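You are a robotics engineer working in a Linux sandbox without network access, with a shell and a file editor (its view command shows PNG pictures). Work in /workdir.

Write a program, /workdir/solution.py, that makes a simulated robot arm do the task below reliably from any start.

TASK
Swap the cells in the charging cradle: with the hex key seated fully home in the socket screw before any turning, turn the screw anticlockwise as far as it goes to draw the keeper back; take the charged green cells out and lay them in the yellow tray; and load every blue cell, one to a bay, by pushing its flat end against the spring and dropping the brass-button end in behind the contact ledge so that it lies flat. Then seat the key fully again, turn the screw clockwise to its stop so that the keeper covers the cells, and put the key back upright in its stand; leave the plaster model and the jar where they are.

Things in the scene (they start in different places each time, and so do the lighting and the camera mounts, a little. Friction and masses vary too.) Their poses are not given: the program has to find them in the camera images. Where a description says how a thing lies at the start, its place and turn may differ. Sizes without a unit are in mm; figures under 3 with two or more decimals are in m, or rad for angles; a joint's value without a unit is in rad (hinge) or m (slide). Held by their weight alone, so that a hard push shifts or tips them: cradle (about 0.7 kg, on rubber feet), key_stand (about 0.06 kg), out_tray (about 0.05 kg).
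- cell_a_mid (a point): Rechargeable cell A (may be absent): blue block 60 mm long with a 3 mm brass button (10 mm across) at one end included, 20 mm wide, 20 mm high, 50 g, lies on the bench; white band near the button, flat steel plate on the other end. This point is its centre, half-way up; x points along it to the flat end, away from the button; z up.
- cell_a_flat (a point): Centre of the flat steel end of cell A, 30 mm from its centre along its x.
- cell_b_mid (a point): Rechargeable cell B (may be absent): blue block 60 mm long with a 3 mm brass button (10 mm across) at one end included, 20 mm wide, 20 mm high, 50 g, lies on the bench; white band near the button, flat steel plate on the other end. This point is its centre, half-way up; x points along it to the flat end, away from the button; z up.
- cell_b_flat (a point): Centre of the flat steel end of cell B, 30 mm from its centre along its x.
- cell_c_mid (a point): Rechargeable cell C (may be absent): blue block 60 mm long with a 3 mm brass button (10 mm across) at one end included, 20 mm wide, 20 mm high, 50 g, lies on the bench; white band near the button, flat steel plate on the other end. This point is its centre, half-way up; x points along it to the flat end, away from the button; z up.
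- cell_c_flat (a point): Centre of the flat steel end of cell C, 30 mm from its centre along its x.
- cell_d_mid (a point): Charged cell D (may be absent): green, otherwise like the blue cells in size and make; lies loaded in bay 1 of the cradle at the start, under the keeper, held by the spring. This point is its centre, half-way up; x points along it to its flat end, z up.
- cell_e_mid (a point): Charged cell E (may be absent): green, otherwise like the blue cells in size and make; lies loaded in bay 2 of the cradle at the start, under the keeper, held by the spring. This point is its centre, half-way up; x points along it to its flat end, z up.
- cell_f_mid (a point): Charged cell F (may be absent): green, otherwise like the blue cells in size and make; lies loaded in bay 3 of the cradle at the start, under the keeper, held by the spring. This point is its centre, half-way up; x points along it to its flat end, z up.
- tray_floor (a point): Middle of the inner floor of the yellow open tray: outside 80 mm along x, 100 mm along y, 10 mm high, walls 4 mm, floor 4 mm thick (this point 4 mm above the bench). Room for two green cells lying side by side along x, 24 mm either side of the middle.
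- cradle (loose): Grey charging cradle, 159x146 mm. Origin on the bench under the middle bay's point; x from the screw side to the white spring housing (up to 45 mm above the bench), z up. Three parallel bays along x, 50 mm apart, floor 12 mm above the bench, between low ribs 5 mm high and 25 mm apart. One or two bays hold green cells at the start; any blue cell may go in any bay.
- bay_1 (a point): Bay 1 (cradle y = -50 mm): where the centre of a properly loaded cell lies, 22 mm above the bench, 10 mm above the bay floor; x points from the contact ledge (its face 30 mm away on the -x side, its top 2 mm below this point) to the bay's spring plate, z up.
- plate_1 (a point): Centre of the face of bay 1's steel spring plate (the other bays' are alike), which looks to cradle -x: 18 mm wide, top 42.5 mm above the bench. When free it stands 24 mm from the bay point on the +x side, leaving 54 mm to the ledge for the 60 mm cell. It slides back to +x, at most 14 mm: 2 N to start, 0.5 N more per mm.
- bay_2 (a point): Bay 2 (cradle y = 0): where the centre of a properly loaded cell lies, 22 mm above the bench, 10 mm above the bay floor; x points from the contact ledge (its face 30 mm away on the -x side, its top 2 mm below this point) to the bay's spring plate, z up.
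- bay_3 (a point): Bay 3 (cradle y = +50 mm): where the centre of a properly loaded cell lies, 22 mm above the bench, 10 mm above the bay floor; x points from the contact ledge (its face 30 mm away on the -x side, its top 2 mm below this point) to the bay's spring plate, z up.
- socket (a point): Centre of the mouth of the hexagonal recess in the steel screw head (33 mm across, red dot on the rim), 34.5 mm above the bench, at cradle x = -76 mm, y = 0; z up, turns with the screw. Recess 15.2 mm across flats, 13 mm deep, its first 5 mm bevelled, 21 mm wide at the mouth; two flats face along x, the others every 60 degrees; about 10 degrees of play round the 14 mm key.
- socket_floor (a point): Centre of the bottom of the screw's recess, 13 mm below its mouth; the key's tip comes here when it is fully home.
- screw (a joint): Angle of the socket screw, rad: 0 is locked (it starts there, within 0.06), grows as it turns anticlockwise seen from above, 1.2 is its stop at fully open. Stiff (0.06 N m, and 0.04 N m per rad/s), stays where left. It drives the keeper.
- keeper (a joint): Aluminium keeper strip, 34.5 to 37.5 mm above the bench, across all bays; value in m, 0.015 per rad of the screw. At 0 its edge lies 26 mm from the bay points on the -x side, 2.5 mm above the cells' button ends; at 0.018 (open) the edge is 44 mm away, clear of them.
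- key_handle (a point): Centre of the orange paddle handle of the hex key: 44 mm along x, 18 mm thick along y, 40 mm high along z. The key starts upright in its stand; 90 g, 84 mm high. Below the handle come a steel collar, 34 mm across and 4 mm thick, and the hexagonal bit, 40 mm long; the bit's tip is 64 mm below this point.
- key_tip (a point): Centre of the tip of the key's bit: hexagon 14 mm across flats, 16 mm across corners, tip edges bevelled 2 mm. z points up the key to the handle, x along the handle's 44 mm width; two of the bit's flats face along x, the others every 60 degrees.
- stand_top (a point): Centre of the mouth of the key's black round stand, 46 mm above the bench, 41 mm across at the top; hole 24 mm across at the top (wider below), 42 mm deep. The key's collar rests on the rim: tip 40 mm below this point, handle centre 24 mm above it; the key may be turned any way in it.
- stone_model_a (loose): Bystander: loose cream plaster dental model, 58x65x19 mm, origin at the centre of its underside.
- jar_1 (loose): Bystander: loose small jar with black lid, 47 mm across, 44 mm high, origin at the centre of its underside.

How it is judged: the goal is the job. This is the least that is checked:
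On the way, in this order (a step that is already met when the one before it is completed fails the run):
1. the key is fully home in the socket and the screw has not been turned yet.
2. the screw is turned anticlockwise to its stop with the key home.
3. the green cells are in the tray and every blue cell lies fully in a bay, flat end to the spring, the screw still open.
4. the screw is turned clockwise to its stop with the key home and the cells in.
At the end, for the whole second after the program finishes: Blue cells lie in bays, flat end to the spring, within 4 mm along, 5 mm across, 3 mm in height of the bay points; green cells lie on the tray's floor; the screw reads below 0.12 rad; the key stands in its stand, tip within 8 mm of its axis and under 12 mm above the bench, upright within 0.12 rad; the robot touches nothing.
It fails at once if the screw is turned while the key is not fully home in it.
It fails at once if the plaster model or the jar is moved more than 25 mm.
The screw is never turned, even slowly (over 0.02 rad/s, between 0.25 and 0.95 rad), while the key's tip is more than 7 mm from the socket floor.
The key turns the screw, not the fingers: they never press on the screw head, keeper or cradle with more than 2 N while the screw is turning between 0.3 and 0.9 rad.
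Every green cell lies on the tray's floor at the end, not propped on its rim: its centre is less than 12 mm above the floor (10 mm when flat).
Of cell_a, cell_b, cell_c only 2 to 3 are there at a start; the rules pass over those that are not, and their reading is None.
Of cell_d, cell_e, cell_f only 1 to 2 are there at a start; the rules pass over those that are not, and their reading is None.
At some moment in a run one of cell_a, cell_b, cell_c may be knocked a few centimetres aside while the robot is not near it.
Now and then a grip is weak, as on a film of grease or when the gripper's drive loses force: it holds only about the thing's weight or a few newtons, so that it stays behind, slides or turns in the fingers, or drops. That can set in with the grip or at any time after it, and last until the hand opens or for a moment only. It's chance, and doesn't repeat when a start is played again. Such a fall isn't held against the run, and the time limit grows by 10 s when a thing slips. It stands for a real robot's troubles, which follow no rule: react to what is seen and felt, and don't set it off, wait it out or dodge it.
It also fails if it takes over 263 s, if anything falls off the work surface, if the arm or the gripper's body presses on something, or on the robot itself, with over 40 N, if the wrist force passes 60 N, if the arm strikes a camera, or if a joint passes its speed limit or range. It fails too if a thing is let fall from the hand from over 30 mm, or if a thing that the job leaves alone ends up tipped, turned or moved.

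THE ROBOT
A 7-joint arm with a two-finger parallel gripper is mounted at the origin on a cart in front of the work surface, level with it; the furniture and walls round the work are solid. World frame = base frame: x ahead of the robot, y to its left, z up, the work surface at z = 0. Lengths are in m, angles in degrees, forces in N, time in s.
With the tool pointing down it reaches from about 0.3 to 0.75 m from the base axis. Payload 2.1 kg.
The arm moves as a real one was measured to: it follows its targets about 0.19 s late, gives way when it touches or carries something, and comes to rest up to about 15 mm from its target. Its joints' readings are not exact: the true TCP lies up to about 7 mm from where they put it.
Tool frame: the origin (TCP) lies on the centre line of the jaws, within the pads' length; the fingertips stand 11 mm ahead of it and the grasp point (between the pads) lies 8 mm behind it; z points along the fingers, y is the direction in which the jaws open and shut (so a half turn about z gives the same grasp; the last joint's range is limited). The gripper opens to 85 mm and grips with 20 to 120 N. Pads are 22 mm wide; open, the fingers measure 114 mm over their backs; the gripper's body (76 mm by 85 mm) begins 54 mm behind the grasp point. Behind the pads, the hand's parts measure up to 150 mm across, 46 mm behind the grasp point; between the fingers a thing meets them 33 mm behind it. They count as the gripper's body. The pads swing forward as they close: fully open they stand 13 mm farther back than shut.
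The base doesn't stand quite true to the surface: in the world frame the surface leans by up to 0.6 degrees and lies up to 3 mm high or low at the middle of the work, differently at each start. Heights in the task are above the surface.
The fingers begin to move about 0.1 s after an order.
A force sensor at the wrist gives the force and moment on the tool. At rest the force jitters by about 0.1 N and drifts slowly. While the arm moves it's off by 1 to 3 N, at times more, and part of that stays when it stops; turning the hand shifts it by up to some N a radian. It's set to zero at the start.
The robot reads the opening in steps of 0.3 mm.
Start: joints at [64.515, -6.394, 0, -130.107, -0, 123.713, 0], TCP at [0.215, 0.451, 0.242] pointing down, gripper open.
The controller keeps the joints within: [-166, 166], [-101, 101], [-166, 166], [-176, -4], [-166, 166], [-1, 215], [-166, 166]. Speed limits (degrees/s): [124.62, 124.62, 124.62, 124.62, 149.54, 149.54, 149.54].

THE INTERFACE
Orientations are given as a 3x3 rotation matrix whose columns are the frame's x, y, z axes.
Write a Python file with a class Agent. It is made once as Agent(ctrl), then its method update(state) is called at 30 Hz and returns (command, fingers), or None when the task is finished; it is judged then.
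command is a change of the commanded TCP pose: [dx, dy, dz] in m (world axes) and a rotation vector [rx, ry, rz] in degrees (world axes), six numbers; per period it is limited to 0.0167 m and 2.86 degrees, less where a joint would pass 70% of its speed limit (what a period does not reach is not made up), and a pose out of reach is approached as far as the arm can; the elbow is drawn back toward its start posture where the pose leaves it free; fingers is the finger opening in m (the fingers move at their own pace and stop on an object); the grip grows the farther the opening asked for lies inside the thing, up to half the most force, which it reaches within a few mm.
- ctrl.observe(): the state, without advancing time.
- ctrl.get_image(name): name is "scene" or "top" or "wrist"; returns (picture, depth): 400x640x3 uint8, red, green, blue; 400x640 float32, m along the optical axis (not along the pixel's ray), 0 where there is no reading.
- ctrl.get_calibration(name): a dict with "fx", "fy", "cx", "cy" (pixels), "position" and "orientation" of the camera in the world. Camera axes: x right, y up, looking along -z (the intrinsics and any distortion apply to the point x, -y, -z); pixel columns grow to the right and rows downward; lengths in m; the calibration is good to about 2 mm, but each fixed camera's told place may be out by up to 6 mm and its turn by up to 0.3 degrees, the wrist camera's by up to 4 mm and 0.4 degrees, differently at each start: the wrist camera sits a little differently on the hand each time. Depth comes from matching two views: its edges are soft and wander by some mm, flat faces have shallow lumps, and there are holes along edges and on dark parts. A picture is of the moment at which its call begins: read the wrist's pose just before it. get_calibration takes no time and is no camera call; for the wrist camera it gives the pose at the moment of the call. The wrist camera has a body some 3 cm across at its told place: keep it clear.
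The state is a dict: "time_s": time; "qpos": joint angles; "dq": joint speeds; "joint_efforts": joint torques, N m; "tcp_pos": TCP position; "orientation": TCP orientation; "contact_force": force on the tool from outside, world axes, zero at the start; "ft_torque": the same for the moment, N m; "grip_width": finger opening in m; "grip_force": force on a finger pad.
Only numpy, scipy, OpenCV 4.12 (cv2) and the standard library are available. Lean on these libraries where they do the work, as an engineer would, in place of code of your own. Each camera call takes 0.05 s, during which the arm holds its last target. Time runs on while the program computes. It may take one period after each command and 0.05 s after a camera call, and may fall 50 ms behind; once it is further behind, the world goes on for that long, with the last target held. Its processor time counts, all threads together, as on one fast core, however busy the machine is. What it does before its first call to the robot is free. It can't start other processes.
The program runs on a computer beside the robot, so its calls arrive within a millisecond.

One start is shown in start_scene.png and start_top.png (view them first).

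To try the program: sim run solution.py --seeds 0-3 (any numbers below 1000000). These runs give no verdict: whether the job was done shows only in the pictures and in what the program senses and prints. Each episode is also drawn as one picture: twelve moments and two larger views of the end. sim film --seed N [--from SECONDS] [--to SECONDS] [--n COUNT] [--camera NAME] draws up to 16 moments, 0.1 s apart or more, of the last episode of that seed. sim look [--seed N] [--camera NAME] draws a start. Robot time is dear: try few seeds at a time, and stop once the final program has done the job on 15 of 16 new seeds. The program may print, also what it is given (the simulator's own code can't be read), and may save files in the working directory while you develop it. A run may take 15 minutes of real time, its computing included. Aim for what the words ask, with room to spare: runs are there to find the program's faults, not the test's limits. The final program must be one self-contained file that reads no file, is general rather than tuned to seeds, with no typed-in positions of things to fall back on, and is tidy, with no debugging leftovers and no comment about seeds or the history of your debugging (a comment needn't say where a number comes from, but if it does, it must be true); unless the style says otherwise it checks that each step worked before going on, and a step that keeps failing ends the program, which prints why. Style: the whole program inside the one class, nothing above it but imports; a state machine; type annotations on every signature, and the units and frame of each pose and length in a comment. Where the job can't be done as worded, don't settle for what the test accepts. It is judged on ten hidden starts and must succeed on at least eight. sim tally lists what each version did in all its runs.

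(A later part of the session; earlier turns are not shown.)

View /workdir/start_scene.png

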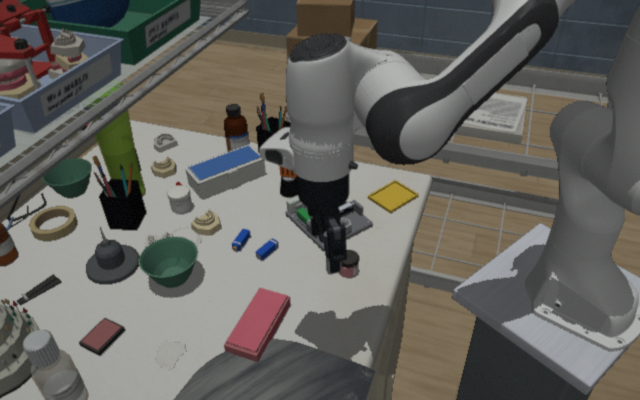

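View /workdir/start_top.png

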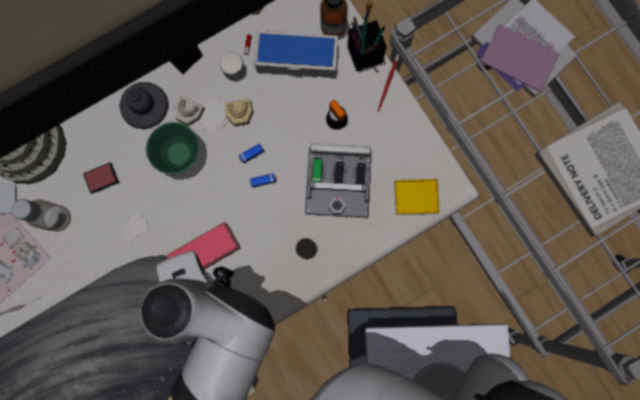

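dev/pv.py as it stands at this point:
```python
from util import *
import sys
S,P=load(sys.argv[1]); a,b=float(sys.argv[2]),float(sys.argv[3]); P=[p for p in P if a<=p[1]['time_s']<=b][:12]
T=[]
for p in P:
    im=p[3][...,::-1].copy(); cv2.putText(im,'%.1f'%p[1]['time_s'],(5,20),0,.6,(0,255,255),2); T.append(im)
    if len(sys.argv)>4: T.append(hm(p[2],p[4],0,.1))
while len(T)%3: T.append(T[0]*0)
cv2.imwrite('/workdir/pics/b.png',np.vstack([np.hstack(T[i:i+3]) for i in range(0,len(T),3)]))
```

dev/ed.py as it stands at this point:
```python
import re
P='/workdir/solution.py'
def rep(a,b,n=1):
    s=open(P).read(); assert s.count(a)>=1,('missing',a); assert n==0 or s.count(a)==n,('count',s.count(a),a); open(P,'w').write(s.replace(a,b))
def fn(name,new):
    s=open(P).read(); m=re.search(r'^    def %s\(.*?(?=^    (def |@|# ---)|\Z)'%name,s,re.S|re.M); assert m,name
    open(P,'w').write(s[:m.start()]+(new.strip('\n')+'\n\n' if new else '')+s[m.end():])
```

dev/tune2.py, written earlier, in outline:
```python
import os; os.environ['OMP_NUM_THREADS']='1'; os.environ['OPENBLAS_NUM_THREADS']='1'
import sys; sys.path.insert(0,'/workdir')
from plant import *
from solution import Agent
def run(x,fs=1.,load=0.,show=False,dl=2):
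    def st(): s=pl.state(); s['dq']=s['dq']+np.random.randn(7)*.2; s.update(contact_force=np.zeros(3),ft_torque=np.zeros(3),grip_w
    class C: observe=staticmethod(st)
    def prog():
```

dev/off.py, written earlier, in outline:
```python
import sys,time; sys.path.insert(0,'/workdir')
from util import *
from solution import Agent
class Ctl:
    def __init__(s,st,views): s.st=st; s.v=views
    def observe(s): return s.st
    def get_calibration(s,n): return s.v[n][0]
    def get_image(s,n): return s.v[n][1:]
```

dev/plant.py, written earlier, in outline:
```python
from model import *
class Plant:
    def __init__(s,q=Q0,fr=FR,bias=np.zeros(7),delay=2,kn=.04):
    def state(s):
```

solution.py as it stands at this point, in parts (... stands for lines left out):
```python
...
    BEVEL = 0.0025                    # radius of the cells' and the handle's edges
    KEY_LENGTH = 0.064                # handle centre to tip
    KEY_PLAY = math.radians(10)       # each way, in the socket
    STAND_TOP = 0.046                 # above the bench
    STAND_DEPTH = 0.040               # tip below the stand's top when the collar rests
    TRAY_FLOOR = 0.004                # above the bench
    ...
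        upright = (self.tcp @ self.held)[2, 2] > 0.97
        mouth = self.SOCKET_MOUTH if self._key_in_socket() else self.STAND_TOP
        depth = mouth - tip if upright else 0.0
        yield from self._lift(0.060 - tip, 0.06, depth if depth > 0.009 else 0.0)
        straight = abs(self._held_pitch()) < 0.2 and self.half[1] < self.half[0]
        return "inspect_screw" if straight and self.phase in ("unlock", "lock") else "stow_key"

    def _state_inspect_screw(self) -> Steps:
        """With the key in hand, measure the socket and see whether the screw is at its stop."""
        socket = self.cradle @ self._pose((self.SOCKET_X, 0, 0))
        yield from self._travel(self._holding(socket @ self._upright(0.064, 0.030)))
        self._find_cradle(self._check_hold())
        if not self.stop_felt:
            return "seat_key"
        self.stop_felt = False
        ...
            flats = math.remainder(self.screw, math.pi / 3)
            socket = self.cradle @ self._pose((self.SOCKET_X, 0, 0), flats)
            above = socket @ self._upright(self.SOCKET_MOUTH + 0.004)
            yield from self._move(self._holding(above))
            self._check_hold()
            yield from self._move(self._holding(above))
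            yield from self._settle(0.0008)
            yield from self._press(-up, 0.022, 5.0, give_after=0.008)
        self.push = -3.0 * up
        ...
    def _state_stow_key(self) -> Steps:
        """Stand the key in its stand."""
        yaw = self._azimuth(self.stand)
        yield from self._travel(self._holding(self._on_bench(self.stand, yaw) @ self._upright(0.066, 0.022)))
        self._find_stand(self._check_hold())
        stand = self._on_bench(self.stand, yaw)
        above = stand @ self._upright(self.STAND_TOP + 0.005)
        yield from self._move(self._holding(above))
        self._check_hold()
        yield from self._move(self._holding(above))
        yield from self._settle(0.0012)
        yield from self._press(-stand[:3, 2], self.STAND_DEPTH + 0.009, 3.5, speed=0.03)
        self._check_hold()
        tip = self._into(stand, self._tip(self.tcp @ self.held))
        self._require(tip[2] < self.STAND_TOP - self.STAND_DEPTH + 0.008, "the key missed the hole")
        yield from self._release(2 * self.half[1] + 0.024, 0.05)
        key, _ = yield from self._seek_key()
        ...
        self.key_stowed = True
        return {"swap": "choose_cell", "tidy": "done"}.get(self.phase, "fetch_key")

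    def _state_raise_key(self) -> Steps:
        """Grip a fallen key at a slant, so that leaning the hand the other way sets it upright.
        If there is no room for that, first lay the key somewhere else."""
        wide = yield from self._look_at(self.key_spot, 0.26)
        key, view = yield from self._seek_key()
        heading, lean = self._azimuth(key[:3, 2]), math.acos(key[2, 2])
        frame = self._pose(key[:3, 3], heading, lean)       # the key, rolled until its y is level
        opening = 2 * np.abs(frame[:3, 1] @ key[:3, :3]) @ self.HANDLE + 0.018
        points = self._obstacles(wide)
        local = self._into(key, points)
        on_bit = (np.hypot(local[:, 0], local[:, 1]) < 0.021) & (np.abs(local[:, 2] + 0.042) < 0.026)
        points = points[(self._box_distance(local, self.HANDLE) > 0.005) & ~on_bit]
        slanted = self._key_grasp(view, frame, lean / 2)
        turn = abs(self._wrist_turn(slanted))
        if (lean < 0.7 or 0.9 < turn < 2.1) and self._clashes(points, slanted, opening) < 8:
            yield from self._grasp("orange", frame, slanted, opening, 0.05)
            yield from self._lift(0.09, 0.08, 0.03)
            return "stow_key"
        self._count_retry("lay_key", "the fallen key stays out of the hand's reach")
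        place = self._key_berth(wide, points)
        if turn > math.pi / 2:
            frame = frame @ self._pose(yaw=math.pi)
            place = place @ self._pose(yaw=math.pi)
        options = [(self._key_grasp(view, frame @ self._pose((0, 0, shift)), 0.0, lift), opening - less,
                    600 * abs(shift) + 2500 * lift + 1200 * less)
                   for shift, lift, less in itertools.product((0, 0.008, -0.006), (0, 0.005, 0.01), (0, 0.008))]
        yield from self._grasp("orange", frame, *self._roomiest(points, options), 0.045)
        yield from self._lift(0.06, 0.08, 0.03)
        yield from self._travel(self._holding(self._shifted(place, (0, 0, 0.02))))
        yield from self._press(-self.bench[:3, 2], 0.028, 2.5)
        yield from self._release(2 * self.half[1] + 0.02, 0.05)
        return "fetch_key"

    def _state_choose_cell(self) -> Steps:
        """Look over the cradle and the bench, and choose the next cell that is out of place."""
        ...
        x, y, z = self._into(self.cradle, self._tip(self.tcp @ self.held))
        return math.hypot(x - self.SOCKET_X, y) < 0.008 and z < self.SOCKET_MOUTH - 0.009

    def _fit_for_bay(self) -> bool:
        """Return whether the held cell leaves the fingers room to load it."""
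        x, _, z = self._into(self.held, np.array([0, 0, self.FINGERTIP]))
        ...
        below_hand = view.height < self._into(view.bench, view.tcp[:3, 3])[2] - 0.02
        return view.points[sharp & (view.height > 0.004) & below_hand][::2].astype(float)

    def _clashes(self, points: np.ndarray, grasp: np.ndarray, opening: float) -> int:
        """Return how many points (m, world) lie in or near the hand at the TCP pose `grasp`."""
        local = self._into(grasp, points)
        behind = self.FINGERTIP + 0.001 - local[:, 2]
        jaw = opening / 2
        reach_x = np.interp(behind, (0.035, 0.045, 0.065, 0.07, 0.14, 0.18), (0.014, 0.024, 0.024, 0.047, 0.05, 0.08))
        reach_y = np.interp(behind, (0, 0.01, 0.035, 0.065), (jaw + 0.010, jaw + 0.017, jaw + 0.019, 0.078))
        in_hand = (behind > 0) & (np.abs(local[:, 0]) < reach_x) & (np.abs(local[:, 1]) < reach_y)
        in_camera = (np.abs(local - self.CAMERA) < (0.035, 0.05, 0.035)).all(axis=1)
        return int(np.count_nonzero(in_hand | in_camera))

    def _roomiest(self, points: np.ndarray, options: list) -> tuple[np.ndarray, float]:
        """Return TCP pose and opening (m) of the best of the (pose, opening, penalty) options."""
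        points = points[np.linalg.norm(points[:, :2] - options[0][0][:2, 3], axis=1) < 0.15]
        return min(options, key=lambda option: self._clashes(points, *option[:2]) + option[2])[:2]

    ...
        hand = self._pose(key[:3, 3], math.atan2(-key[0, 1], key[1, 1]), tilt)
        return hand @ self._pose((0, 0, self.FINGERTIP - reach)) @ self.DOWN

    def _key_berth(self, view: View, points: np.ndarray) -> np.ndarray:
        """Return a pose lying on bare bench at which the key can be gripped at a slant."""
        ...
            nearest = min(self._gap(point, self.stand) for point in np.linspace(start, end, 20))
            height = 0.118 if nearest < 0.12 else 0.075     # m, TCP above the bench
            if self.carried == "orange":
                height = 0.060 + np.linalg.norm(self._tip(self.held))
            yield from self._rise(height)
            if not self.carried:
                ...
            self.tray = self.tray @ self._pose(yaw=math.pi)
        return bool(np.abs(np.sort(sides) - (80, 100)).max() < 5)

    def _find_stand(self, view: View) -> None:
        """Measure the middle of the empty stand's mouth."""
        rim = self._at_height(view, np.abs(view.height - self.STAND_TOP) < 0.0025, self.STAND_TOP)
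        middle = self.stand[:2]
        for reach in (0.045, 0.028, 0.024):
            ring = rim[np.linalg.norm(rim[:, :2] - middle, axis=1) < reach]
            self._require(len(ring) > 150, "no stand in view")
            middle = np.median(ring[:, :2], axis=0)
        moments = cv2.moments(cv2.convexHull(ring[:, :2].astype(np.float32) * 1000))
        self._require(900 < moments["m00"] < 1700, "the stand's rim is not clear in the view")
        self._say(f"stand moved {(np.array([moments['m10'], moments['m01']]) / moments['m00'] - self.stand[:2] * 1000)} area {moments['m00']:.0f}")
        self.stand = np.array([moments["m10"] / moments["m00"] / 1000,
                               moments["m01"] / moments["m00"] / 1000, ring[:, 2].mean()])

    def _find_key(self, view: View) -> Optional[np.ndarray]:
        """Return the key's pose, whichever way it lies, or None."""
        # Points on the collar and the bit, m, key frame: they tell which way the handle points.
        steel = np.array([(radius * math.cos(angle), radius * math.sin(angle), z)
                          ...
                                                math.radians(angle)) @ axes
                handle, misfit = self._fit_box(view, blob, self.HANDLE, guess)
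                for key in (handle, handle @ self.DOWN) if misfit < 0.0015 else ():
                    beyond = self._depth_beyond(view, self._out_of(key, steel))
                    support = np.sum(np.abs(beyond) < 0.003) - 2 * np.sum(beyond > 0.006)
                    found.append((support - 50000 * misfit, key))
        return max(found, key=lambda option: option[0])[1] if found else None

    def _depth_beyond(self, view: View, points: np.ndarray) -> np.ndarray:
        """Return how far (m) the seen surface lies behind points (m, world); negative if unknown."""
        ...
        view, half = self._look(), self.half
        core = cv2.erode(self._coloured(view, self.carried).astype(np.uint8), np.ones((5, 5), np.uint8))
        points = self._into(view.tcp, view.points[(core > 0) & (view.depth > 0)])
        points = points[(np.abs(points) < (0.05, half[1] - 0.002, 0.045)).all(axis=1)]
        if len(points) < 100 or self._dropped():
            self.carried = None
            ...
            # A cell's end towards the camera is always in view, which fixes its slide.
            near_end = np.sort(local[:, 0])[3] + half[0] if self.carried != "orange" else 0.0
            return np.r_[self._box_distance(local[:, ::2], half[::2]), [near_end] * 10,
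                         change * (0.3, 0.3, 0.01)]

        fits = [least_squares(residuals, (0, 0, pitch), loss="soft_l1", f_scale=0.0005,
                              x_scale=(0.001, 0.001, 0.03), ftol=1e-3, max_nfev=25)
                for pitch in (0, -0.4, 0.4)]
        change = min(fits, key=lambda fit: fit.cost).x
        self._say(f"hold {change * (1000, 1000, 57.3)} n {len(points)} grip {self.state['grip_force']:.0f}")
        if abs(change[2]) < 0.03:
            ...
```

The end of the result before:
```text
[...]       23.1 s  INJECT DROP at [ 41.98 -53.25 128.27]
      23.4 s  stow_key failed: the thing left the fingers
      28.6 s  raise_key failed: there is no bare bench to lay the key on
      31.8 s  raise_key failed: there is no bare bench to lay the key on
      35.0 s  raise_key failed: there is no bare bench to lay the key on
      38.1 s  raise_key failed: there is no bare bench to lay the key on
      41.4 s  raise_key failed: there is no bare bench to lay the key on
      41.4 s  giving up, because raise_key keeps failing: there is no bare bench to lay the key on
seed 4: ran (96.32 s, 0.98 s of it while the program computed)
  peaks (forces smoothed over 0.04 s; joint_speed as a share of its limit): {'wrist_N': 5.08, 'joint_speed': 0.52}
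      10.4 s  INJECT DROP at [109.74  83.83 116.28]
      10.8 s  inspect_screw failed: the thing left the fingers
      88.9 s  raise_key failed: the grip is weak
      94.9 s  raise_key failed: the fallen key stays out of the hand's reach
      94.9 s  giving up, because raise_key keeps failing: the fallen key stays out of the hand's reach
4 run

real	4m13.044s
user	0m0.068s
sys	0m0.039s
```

```bash
cd /workdir/dev; sed -n '/^seed 4:/,$p' ../out.txt | head -70; sed -n '/^seed 1:/,/^seed 2:/p' ../out.txt | tail -32; python3 pv.py 1 30 33; cp ../pics/b.png ../pics/c.png; python3 pv.py 2 25 27;  cp ../pics/b.png ../pics/d.png; python3 pv.py 3 23 29; python3 -c "
import cv2,numpy as np
cv2.imwrite('../pics/c.png',np.vstack([cv2.imread('../pics/%s.png'%x) for x in 'cdb']))"; python3 pv.py 4 10 45
```

View /workdir/pics/c.png

View /workdir/pics/b.png

```text
seed 4: ran (96.32 s, 0.98 s of it while the program computed)
  peaks (forces smoothed over 0.04 s; joint_speed as a share of its limit): {'wrist_N': 5.08, 'joint_speed': 0.52}
  printed:
    FILE /workdir/data/tmp_1799227779925357
       0.0 s  survey
       3.8 s  cradle [495.45 195.61   4.27] -9.09 screw [0.04 0.07]
       3.8 s  fetch_key
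       8.5 s  hold [-0.04  0.6  -0.19] n 283 grip 59
       8.5 s  lift_key
       9.9 s  hold [-0.04 -0.   -0.21] n 282 grip 59
       9.9 s  inspect_screw
      10.4 s  INJECT DROP at [109.74  83.83 116.28]
      10.8 s  inspect_screw failed: the thing left the fingers
      10.8 s  recover
      10.8 s  fetch_key
      12.7 s  raise_key
      19.4 s  hold [-0.34 -1.72 -1.12] n 299 grip 62
      20.6 s  hold [ 0.   -0.03 -1.24] n 297 grip 62
      28.6 s  fetch_key
      30.7 s  raise_key
      37.6 s  hold [-0.35  1.83 -0.62] n 286 grip 61
      38.8 s  hold [-0.12  0.4  -0.94] n 279 grip 61
      44.5 s  fetch_key
      47.1 s  raise_key
      54.1 s  hold [-0.42  2.74 -1.03] n 282 grip 62
      55.3 s  hold [-0.06 -0.01 -0.53] n 282 grip 62
      60.9 s  fetch_key
      63.2 s  raise_key
      70.2 s  hold [-0.55  1.9  -1.2 ] n 291 grip 60
      71.5 s  hold [ 0.08 -0.53 -1.44] n 286 grip 60
      77.3 s  fetch_key
      80.0 s  raise_key
      87.0 s  hold [-0.36  2.52 -0.68] n 285 grip 62
      87.4 s  hold [-0.94  0.19 -0.73] n 289 grip 16
      88.9 s  raise_key failed: the grip is weak
      88.9 s  recover
      90.1 s  fetch_key
      92.2 s  raise_key
      94.9 s  raise_key failed: the fallen key stays out of the hand's reach
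      94.9 s  giving up, because raise_key keeps failing: the fallen key stays out of the hand's reach
seed 1 drawn, picture: /workdir/pics/film_36_1.png
seed 2 drawn, picture: /workdir/pics/film_36_2.png
seed 3 drawn, picture: /workdir/pics/film_36_3.png
seed 4 drawn, picture: /workdir/pics/film_36_4.png
4 run
      30.5 s  INJECT DROP at [  3.46 -22.73 128.3 ]
      31.7 s  hold [-5.94  6.99 -3.73] n 280 grip 59
      31.7 s  the held thing has moved in the fingers
      31.7 s  stow_key failed: the stand's rim is not clear in the view
      31.7 s  recover
      31.7 s  lift_key
      31.8 s  hold [-2.48  1.96  8.44] n 280 grip 59
      31.8 s  the held thing has moved in the fingers
      31.8 s  stow_key
      33.3 s  hold [-0.92  0.15 -0.91] n 279 grip 59
      33.3 s  stow_key failed: the stand's rim is not clear in the view
      33.3 s  recover
      33.3 s  lift_key
      33.4 s  hold [ 0.14 -0.08 -0.6 ] n 279 grip 59
      33.4 s  stow_key
      33.9 s  hold [-1.49 -0.2  -3.02] n 279 grip 59
      33.9 s  stow_key failed: the stand's rim is not clear in the view
      33.9 s  recover
      33.9 s  lift_key
      34.0 s  hold [1.14 0.06 2.12] n 280 grip 59
      34.0 s  stow_key
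      34.6 s  hold [-0.08 -0.12 -0.02] n 281 grip 59
      34.6 s  stow_key failed: the stand's rim is not clear in the view
      34.6 s  recover
      34.6 s  lift_key
      34.6 s  hold [-0.44  0.05 -0.63] n 281 grip 59
      34.6 s  stow_key
      35.0 s  hold [ 4.06 -1.49 -7.75] n 279 grip 59
      35.0 s  the held thing has moved in the fingers
      35.0 s  stow_key failed: the stand's rim is not clear in the view
      35.0 s  giving up, because stow_key keeps failing: the stand's rim is not clear in the view
seed 2: ran (31.22 s, 0.17 s of it while the program computed)
```

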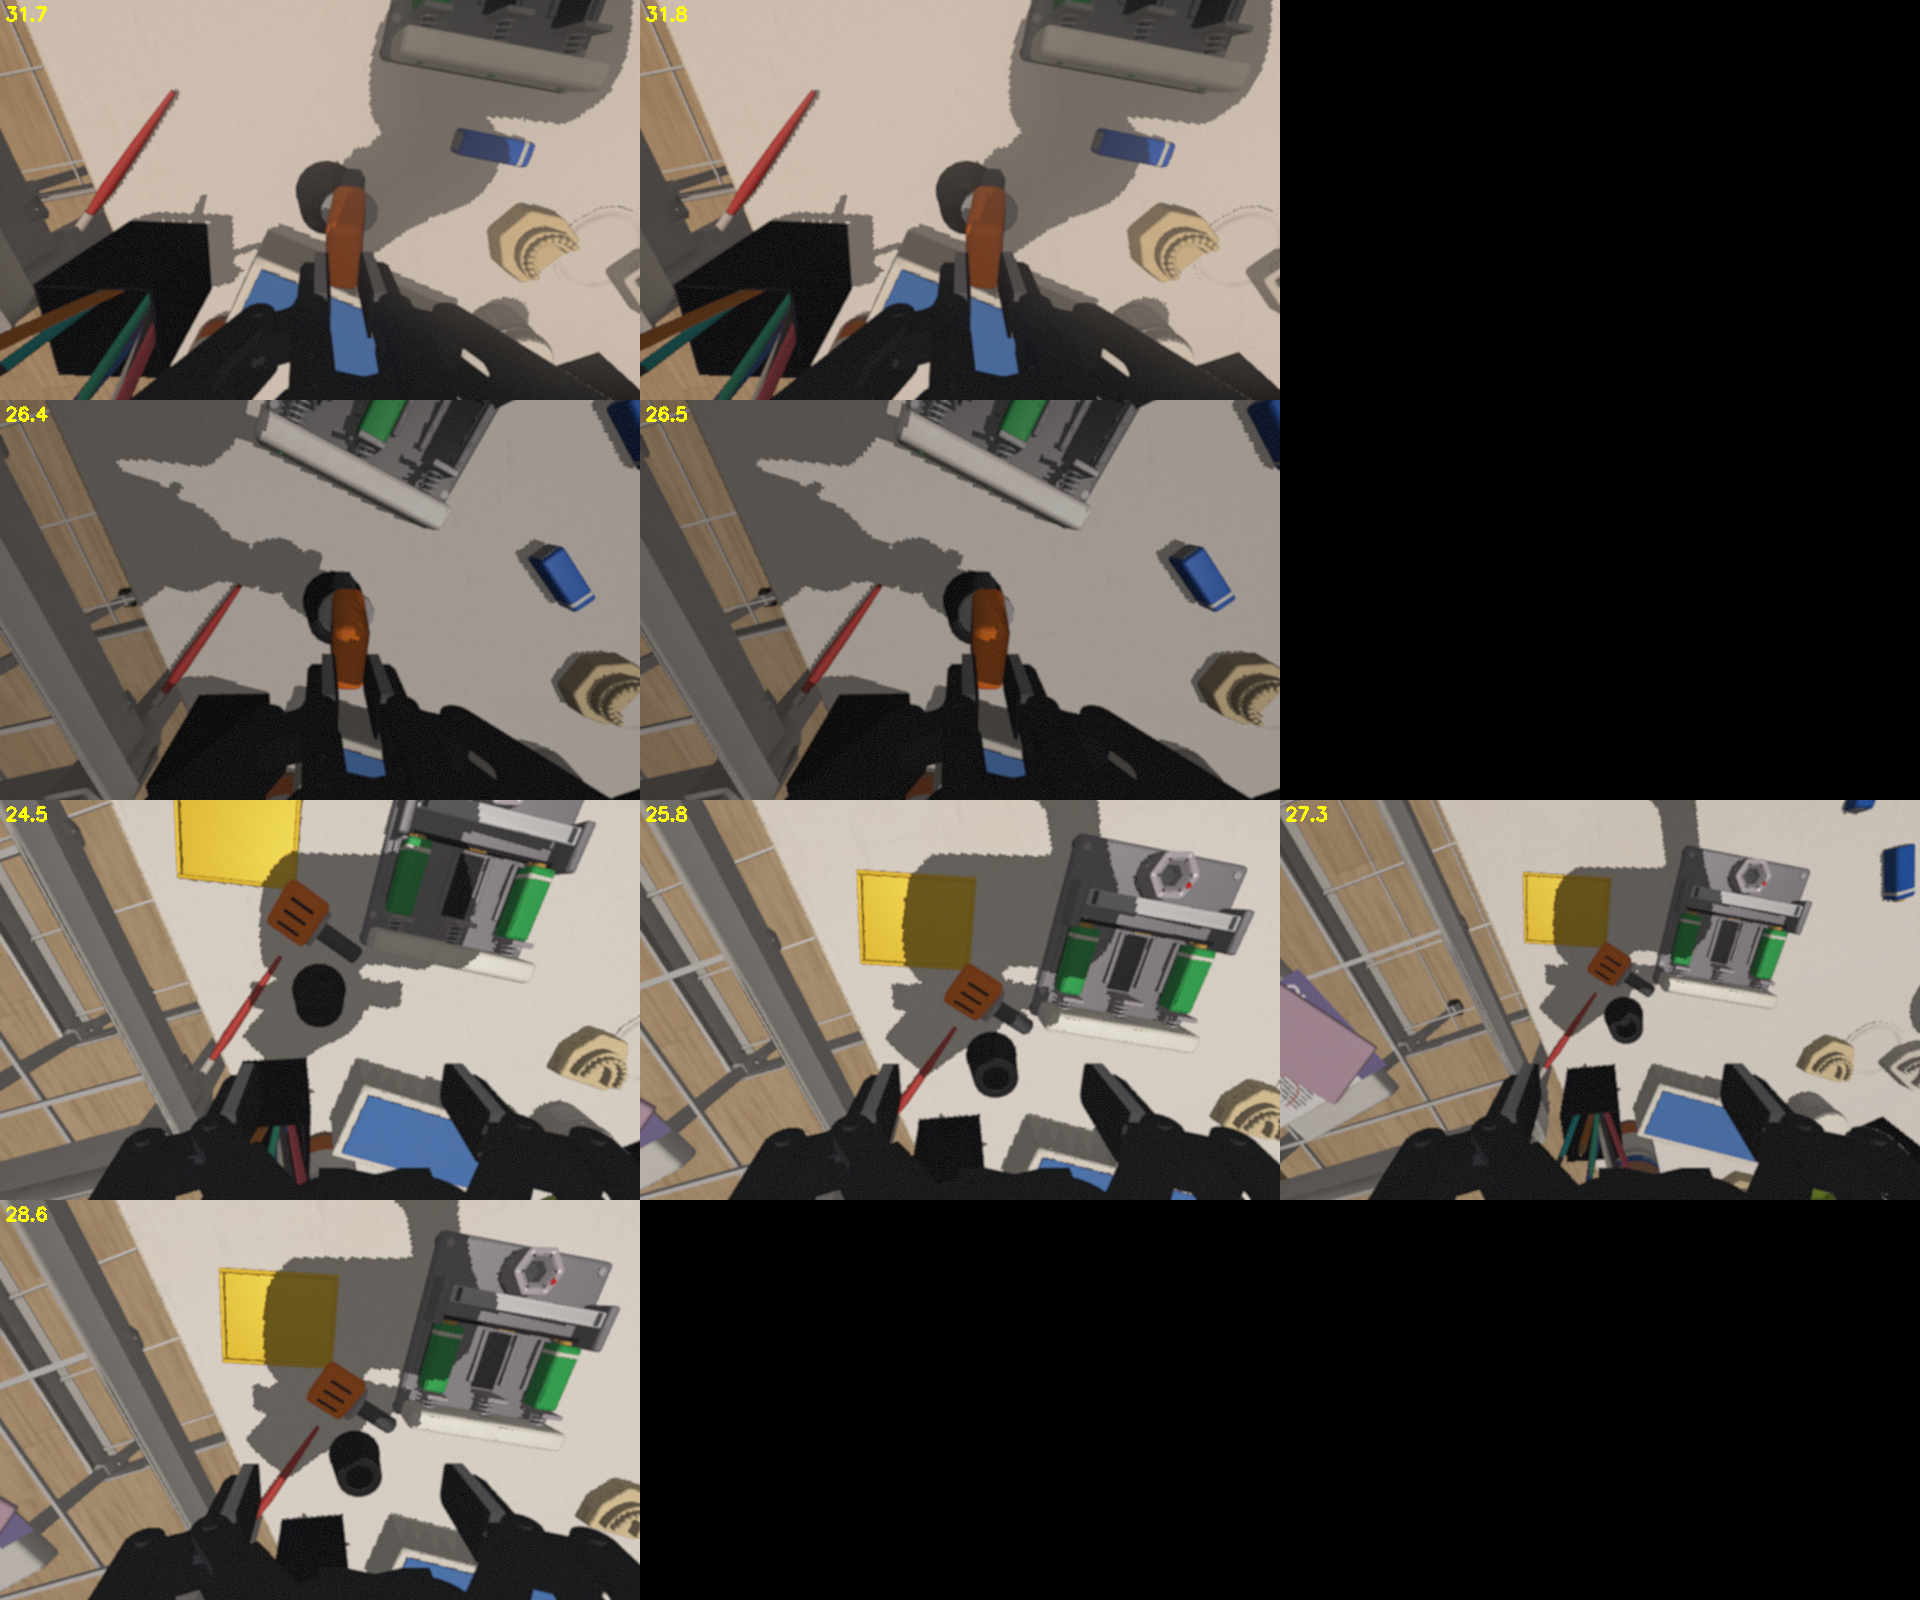

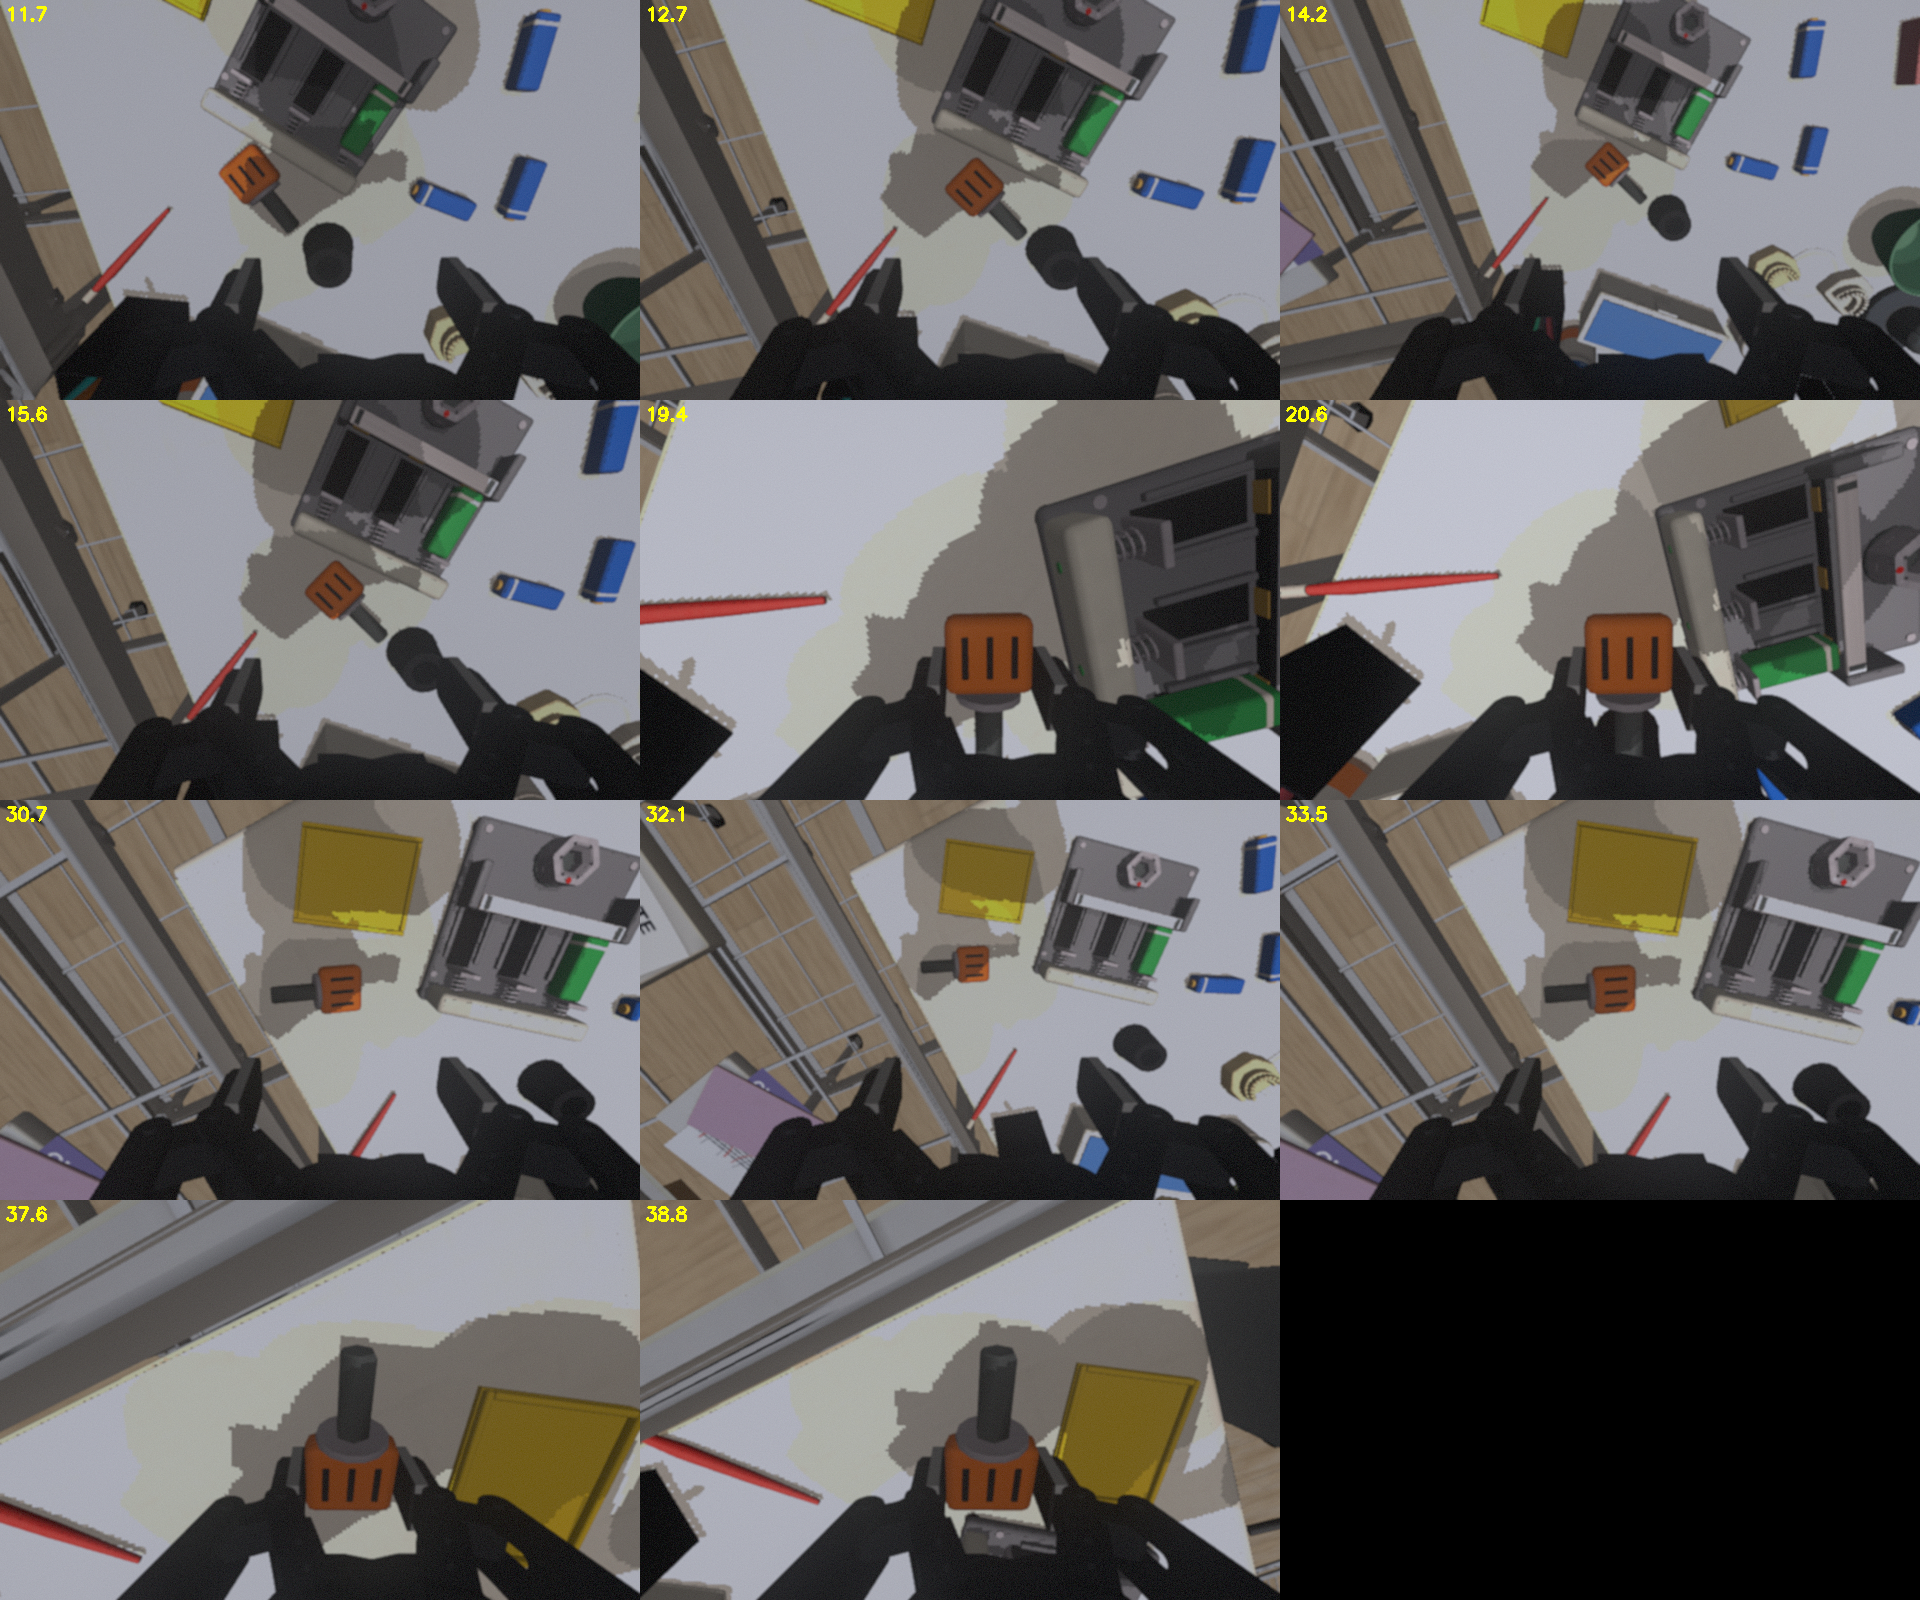

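```bash
cd /workdir/dev; cat > e13.py <<'E'
from ed import *
fn('_clashes','''
    def _clashes(self, points: np.ndarray, grasp: np.ndarray, opening: float) -> int:
        """Return how many points (m, world) lie in or near the hand at the TCP pose `grasp`."""
        local = self._into(grasp, points)
        x, y = np.abs(local[:, :2]).T
        behind = self.FINGERTIP + 0.001 - local[:, 2]       # m behind the fingertips
        jaw = opening / 2
        thickness = np.interp(behind, (0.035, 0.045), (0.014, 0.023))
        width = np.interp(behind, (0, 0.01, 0.035, 0.065), (jaw + 0.010, jaw + 0.017, jaw + 0.019, 0.078))
        in_fingers = (behind > 0) & (x < thickness) & (y < width)
        in_body = (behind > 0.07) & (np.hypot(x, y) < np.interp(behind, (0.14, 0.2), (0.047, 0.075)))
        in_camera = (np.abs(local - self.CAMERA) < (0.035, 0.05, 0.035)).all(axis=1)
        return int(np.count_nonzero(in_fingers | in_body | in_camera))
''')
fn('_key_berth','''
    def _key_berth(self, view: View, key: np.ndarray) -> np.ndarray:
        """Return a pose, lying on bare bench, at which the key now at `key` can be gripped at a slant."""
        points = self._without_key(self._obstacles(view), key)
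        points = points[np.unique(np.rint(points / 0.008), axis=0, return_index=True)[1]]
        void = ~(view.height > -0.01) & (view.depth > 0)        # beyond the bench's edge
        bare = np.abs(np.nan_to_num(view.height)) < 0.003
        footprint = np.array([(x, y, 0) for x in np.arange(-0.076, 0.035, 0.006)
                              for y in np.arange(-0.03, 0.031, 0.006) if x > -0.035 or abs(y) < 0.02])
        surround = footprint * (1.4, 2.2, 0)
        berths = []
        for radius, azimuth, turn in itertools.product(
                np.arange(0.36, 0.65, 0.025), np.arange(-0.7, 0.71, 0.05) + self._azimuth(self.cradle[:3, 3]),
                (-1.95, -1.55, -1.15, 1.15, 1.55, 1.95)):
            spot = radius * np.array([math.cos(azimuth), math.sin(azimuth), 0])
            floor = self._on_bench(spot, azimuth + turn, view.bench)
            if (self._pixels(view, bare, self._out_of(floor, footprint), False).all()
                    and not self._pixels(view, void, self._out_of(floor, surround), True).any()):
                berth = floor @ self._pose((0, 0, 0.013), pitch=math.pi / 2)
                clashes = self._clashes(points, self._key_grasp(view, berth, 0.95), 0.078)
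                berths.append((clashes + 5 * self._gap(spot, self.stand) + abs(abs(turn) - 1.55), berth))
        self._require(berths, "there is no bare bench to lay the key on")
        return min(berths, key=lambda berth: berth[0])[1]

    def _without_key(self, points: np.ndarray, key: np.ndarray) -> np.ndarray:
        """Return the points (m, world) that do not belong to the key at `key`."""
        local = self._into(key, points)
        on_bit = (np.hypot(local[:, 0], local[:, 1]) < 0.021) & (np.abs(local[:, 2] + 0.042) < 0.026)
        return points[(self._box_distance(local, self.HANDLE) > 0.005) & ~on_bit]
''')
fn('_depth_beyond','''
    def _pixels(self, view: View, layer: np.ndarray, points: np.ndarray, outside: Any) -> np.ndarray:
        """Return a per-pixel layer's values at points (m, world); `outside` beyond the picture."""
        pixels = np.rint(self._project(view, points)).astype(int)
        inside = pixels.clip(0, np.array(layer.shape[::-1]) - 1)
        return np.where((inside == pixels).all(axis=1), layer[inside[:, 1], inside[:, 0]], outside)
''')
rep('''                    beyond = self._depth_beyond(view, self._out_of(key, steel))
''','''                    points = self._out_of(key, steel)
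                    beyond = self._pixels(view, view.depth, points, 0.0) + self._into(view.eye, points)[:, 2]
''')
fn('_state_raise_key','''
    def _state_raise_key(self) -> Steps:
        """Grip a fallen key at a slant, so that leaning the hand the other way sets it upright.
        If there is no room for that, first lay the key somewhere else."""
        key, view = yield from self._seek_key()
        heading, lean = self._azimuth(key[:3, 2]), math.acos(key[2, 2])
        frame = self._pose(key[:3, 3], heading, lean)       # the key, rolled until its y is level
        opening = 2 * np.abs(frame[:3, 1] @ key[:3, :3]) @ self.HANDLE + 0.016
        points = self._without_key(self._obstacles(view), key)
        slanted = self._key_grasp(view, frame, lean / 2)
        turn = abs(self._wrist_turn(slanted))
        reachable = 0.9 < turn < 2.15 or lean < 0.7 and turn < 2.15
        if reachable and self._clashes(points, slanted, opening) < 8 + 40 * self.faults["lay_key"]:
            yield from self._grasp("orange", frame, slanted, opening, 0.05)
            self.faults["lay_key"] = 0
            yield from self._lift(0.09, 0.08, 0.03)
            return "stow_key"
        self._count_retry("lay_key", "the fallen key stays out of the hand's reach")
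        wide = yield from self._look_at(self._out_of(self.cradle, (0.05, 0, 0)), 0.30)
        place = self._key_berth(wide, key)
        if turn > math.pi / 2:
            frame = frame @ self._pose(yaw=math.pi)
            place = place @ self._pose(yaw=math.pi)
        options = [(self._key_grasp(view, frame @ self._pose((0, 0, shift)), 0.0, lift), opening - less,
                    600 * abs(shift) + 2500 * lift + 1200 * less)
                   for shift, lift, less in itertools.product((0, 0.008, -0.006), (0, 0.005, 0.01), (0, 0.006))]
        yield from self._grasp("orange", frame, *self._roomiest(points, options), 0.045)
        yield from self._lift(0.06, 0.08, 0.03)
        yield from self._travel(self._holding(self._shifted(place, (0, 0, 0.025))))
        yield from self._press(-self.bench[:3, 2], 0.028, 2.5)
        yield from self._release(2 * self.half[1] + 0.02, 0.05)
        return "fetch_key"
''')
rep('''        points = points[(np.abs(points) < (0.05, half[1] - 0.002, 0.045)).all(axis=1)]''','''        reach = 0.02 + 2.2 * half[2]        # m from the TCP along the fingers
        points = points[(np.abs(points) < (0.055, half[1] - 0.002, reach)).all(axis=1)]''')
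rep('''                         change * (0.3, 0.3, 0.01)]

        fits = [least_squares(residuals, (0, 0, pitch), loss="soft_l1", f_scale=0.0005,
                              x_scale=(0.001, 0.001, 0.03), ftol=1e-3, max_nfev=25)
                for pitch in (0, -0.4, 0.4)]
''','''                         change * (0.1, 0.1, 0.004)]

        # Start from the known pose, and from a little behind the middle of what is seen.
        x, _, z = self._into(self.held, points.mean(axis=0) + (0.005, 0, 0.008))
        fits = [least_squares(residuals, start, loss="soft_l1", f_scale=0.0005,
                              x_scale=(0.001, 0.001, 0.03), ftol=1e-3, max_nfev=30)
                for start in ((0, 0, 0), (x, z, 0), (x, z, -0.45), (x, z, 0.45))]
''')
rep('''    STAND_TOP =''','''    KEY_CARRY = 0.080                 # height of the carried key's tip: clear even if it slides down
    STAND_TOP =''')
rep('yield from self._lift(0.060 - tip, 0.06, depth if depth > 0.009 else 0.0)','yield from self._lift(self.KEY_CARRY - tip, 0.07, depth if depth > 0.009 else 0.0)')
rep('self._upright(0.064, 0.030)','self._upright(self.KEY_CARRY, 0.035)')
rep('height = 0.060 + np.linalg.norm(self._tip(self.held))','height = self.KEY_CARRY + np.linalg.norm(self._tip(self.held))')
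rep('''        straight = abs(self._held_pitch()) < 0.2 and self.half[1] < self.half[0]
        return "inspect_screw" if straight and self.phase''','''        return "inspect_screw" if self._fit_for_socket() and self.phase''')
rep('''        self._find_cradle(self._check_hold())
        if not self.stop_felt:''','''        view = self._check_hold()
        if not self._fit_for_socket():
            self._count_retry("reseat", "the key keeps shifting in the fingers")
            return "stow_key"
        self._find_cradle(view)
        if not self.stop_felt:''')
rep('''    def _fit_for_bay''','''    def _fit_for_socket(self) -> bool:
        """Return whether the key is held squarely enough, by its flat sides, to be seated."""
        return (self.half[1] < self.half[0] and abs(self._held_pitch()) < 0.12
                and np.linalg.norm(self.held[:3, 3]) < 0.016)

    def _fit_for_bay''')
rep('''        yield from self._travel(self._holding(self._on_bench(self.stand, yaw) @ self._upright(0.066, 0.022)))
''','''        stand = self._on_bench(self.stand, yaw)
        yield from self._travel(self._holding(stand @ self._upright(self.KEY_CARRY, 0.022)))
''')
rep('''        above = stand @ self._upright(self.STAND_TOP + 0.005)
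        yield from self._move(self._holding(above))
''','''        above = stand @ self._upright(self.STAND_TOP + 0.005)
        yield from self._move(self._holding(self._shifted(above, (0, 0, 0.008))))
''')
rep('''        yield from self._press(-stand[:3, 2], self.STAND_DEPTH + 0.009, 3.5, speed=0.03)
        self._check_hold()
        tip = self._into(stand, self._tip(self.tcp @ self.held))
        self._require(tip[2] < self.STAND_TOP - self.STAND_DEPTH + 0.008, "the key missed the hole")''','''        yield from self._press(-stand[:3, 2], self.STAND_DEPTH + 0.012, 3.5, speed=0.03)
        self._check_hold()
        tip = self._into(stand, self._tip(self.tcp @ self.held))
        self._require(tip[2] < self.STAND_TOP - self.STAND_DEPTH + 0.008, "the key missed the hole")''')
rep('''            yield from self._move(self._holding(above))
            self._check_hold()
''','''            yield from self._move(self._holding(self._shifted(above, (0, 0, 0.006))))
            self._check_hold()
''')
fn('_find_stand','''
    def _find_stand(self, view: View) -> None:
        """Measure the middle of the empty stand's mouth anew, if its whole rim is in the view."""
        rim = view.points[np.abs(view.height - self.STAND_TOP) < 0.0025].astype(float)
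        middle = self.stand[:2]
        for reach in (0.04, 0.028, 0.024, 0.024):
            ring = rim[np.linalg.norm(rim[:, :2] - middle, axis=1) < reach]
            if len(ring) < 150:
                return
            middle = ring[:, :2].mean(axis=0)
        moments = cv2.moments(cv2.convexHull(ring[:, :2].astype(np.float32) * 1000))
        self._say(f"stand moved {(np.array([moments['m10'], moments['m01']]) / moments['m00'] - self.stand[:2] * 1000)} area {moments['m00']:.0f}")
        if 1080 < moments["m00"] < 1550:        # mm2
            self.stand = np.array([moments["m10"] / moments["m00"] / 1000,
                                   moments["m01"] / moments["m00"] / 1000, ring[:, 2].mean()])
''')
E
python3 e13.py; cat > a12.py <<'E'
import tune2
from off import *
from plant import *
for seed,t0 in((1,31.5),(2,26.2)):
  S,P=load(seed); held=[p for p in P if p[1]['time_s']<t0][-1][5]['held']
  for cam,st,cal,im,dep,ex in [p for p in P if p[1]['time_s']>t0][:3]:
    a=Agent(Ctl(st,{cam:(cal,im,dep)})); a.__dict__.update(ex); a.half=a.HANDLE; a.held=held; a._check_hold(); held=a.held
for seed,t in((3,27.3),(4,14.2),(4,32.1)):
    S,P=load(seed); cam,st,cal,im,dep,ex=min(P,key=lambda p:abs(p[1]['time_s']-t))
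    a=Agent(Ctl(st,{cam:(cal,im,dep)})); a.__dict__.update(ex); v=a._look(); k=a._find_key(v); print(pp(k)); t=time.process_time()
    try: b=a._key_berth(v,k); print('berth',b[:3,3],np.degrees(a._azimuth(b[:3,2])),time.process_time()-t,a._clashes(a._without_key(a._obstacles(v),k),a._key_grasp(v,b,.88),.06))
    except a.Fault as e: print(e)
def trial(r,turn,az=.4):
    pl=Plant(); pl.W[2]=-1.2; Q=[]
    def st(): s=pl.state(); s.update(contact_force=np.zeros(3),ft_torque=np.zeros(3),grip_width=.085,grip_force=60,time_s=0); return s
    class C: observe=staticmethod(st)
    a=Agent(C); E=[]
    def prog():
        p=np.array([r*np.cos(az),r*np.sin(az),0])
        for g in(a._pose(p+[0,0,.16],az),a._pose(p+[0,0,.1],az+turn,.9),a._pose(p+[0,0,.02],az+turn,.9),a._pose(p+[0,0,.14],az+turn,.9),a._pose((.66,.2,.14),.3,-.9),a._pose((.66,.2,.07),.3,-.9)):
            yield from a._move(g@a.DOWN); yield from a._wait(.5); E.append(np.linalg.norm(a._twist(a.goal,a.tcp)[:3])*1e3)
    a.machine=prog(); V=[]
    while (c:=a.update(st())) is not None: pl.step(c[0]); Q.append(np.degrees(pl.q)); V.append(np.degrees(abs(pl.v)))
    print(r,turn,'min',np.min(Q,0).round(),'max',np.max(Q,0).round(),'v',np.max(V).round(),np.round(E,1))
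for r in(.36,.5,.66):
    for turn in(-2.15,-1.55,-.9,.9,2.15): trial(r,turn)
E
python3 a12.py
```

```text
  31.7 s  hold [-10.1184 -30.3842  16.3829] n 280 grip 59
  31.7 s  the held thing has moved in the fingers
  31.8 s  hold [-0.0453 -0.1375  1.0743] n 280 grip 59
  33.3 s  hold [-0.0177  0.0346  0.1847] n 279 grip 59
  26.4 s  hold [-12.5815 -31.2975  16.9906] n 283 grip 60
  26.4 s  the held thing has moved in the fingers
  26.5 s  hold [-0.1727 -0.022  -0.3452] n 282 grip 60
  28.5 s  hold [ 0.2378  0.1271 -1.4063] n 280 grip 60
[616.3 113.4  17.1] yaw 159.2 tilt 92.3
there is no bare bench to lay the key on
[592.1 167.9  16.8] yaw 152.1 tilt 99.6
berth [0.4942 0.3575 0.0144] 101.75562465467321 0.1603845730000002 0
[542.1  34.8  16.7] yaw -175.2 tilt 103.1
berth [0.625  0.1114 0.0173] 75.97277579007154 0.16208113899999965 1
0.36 -2.15 min [  -6.  -24.  -14. -167. -171.  123.   -0.] max [  65.   33.   20. -112.   91.  179.  163.] v 170.0 [1.3 2.3 0.5 1.8 4.6 1.2]
0.36 -1.55 min [  -6.  -24.  -25. -160. -171.  109.   -0.] max [  65.   33.   20. -112.   55.  185.  162.] v 281.0 [1.3 1.3 1.4 2.1 8.3 1.2]
0.36 -0.9 min [   7.  -24.  -45. -160.  -47.   94.   -0.] max [  65.   42.    2. -126.   29.  221.   53.] v 139.0 [1.3 2.  0.7 1.9 2.6 1.2]
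0.36 0.9 min [ -26.  -24.  -12. -160.  -27.   94.  -70.] max [  65.   45.   54. -126.   60.  222.    6.] v 176.0 [1.3 1.8 0.7 2.8 3.3 1.4]
0.36 2.15 min [  13.  -24.  -20. -167.  -91.  123. -162.] max [  65.   33.   10. -112.  170.  178.    6.] v 154.0 [1.3 2.7 0.3 2.  3.6 1.3]
0.5 -2.15 min [  -4.   -9.  -29. -145. -172.  117.   -0.] max [  65.   32.   19. -112.   91.  184.  164.] v 289.0 [1.4 1.1 0.6 2.2 5.6 1.3]
0.5 -1.55 min [   4.   -9.  -56. -140.  -59.  107.   -0.] max [  65.   45.    0. -112.   55.  223.   73.] v 156.0 [1.4 1.3 1.1 1.5 3.6 1.1]
0.5 -0.9 min [  10.   -9.  -35. -140.  -32.   85.   -0.] max [ 65.  46.   0. -95.  30. 220.  39.] v 88.0 [1.4 2.7 1.1 2.2 2.4 0.4]
0.5 0.9 min [ -17.   -9.  -13. -140.  -28.   85.  -48.] max [ 65.  46.  41. -95.  39. 220.   0.] v 112.0 [1.4 1.  1.3 2.2 2.7 1.2]
0.5 2.15 min [   2.   -9.  -18. -145.  -91.  118. -163.] max [  65.   32.   23. -112.  170.  182.    0.] v 211.0 [1.4 1.7 0.7 2.6 4.7 1.5]
0.66 -2.15 min [   9.   -6.  -58. -131.  -60.  102.   -4.] max [ 65.  46.   2. -79.  83. 224.  78.] v 143.0 [2.3 1.5 1.1 1.7 2.2 0.8]
0.66 -1.55 min [   7.   -6.  -45. -131.  -41.   92.   -4.] max [ 65.  53.   0. -68.  51. 221.  54.] v 94.0 [2.3 0.8 1.2 1.9 2.3 1. ]
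0.66 -0.9 min [-6297.    -6. -5888.  -131. -5106. -9007. -1822.] max [ 3721.  7271.  5435. 13972.  9658.   128.  6507.] v 89869.0 [   2.3 1003.   775.9  652.5  468.7   28.6]
0.66 0.9 min [-10148.  -4874. -14586.  -7980. -38116.  -6444.  -8521.] max [12143. 13280.     0.  2634.    18.  4071.  1593.] v 82025.0 [   2.3  351.   516.5  457.  1502.8  575.7]
0.66 2.15 min [ -32.   -6.  -11. -131.  -82.  103.  -89.] max [ 65.  50.  63. -79.  69. 225.   0.] v 204.0 [2.3 1.7 0.9 1.7 3.7 1.1]
```

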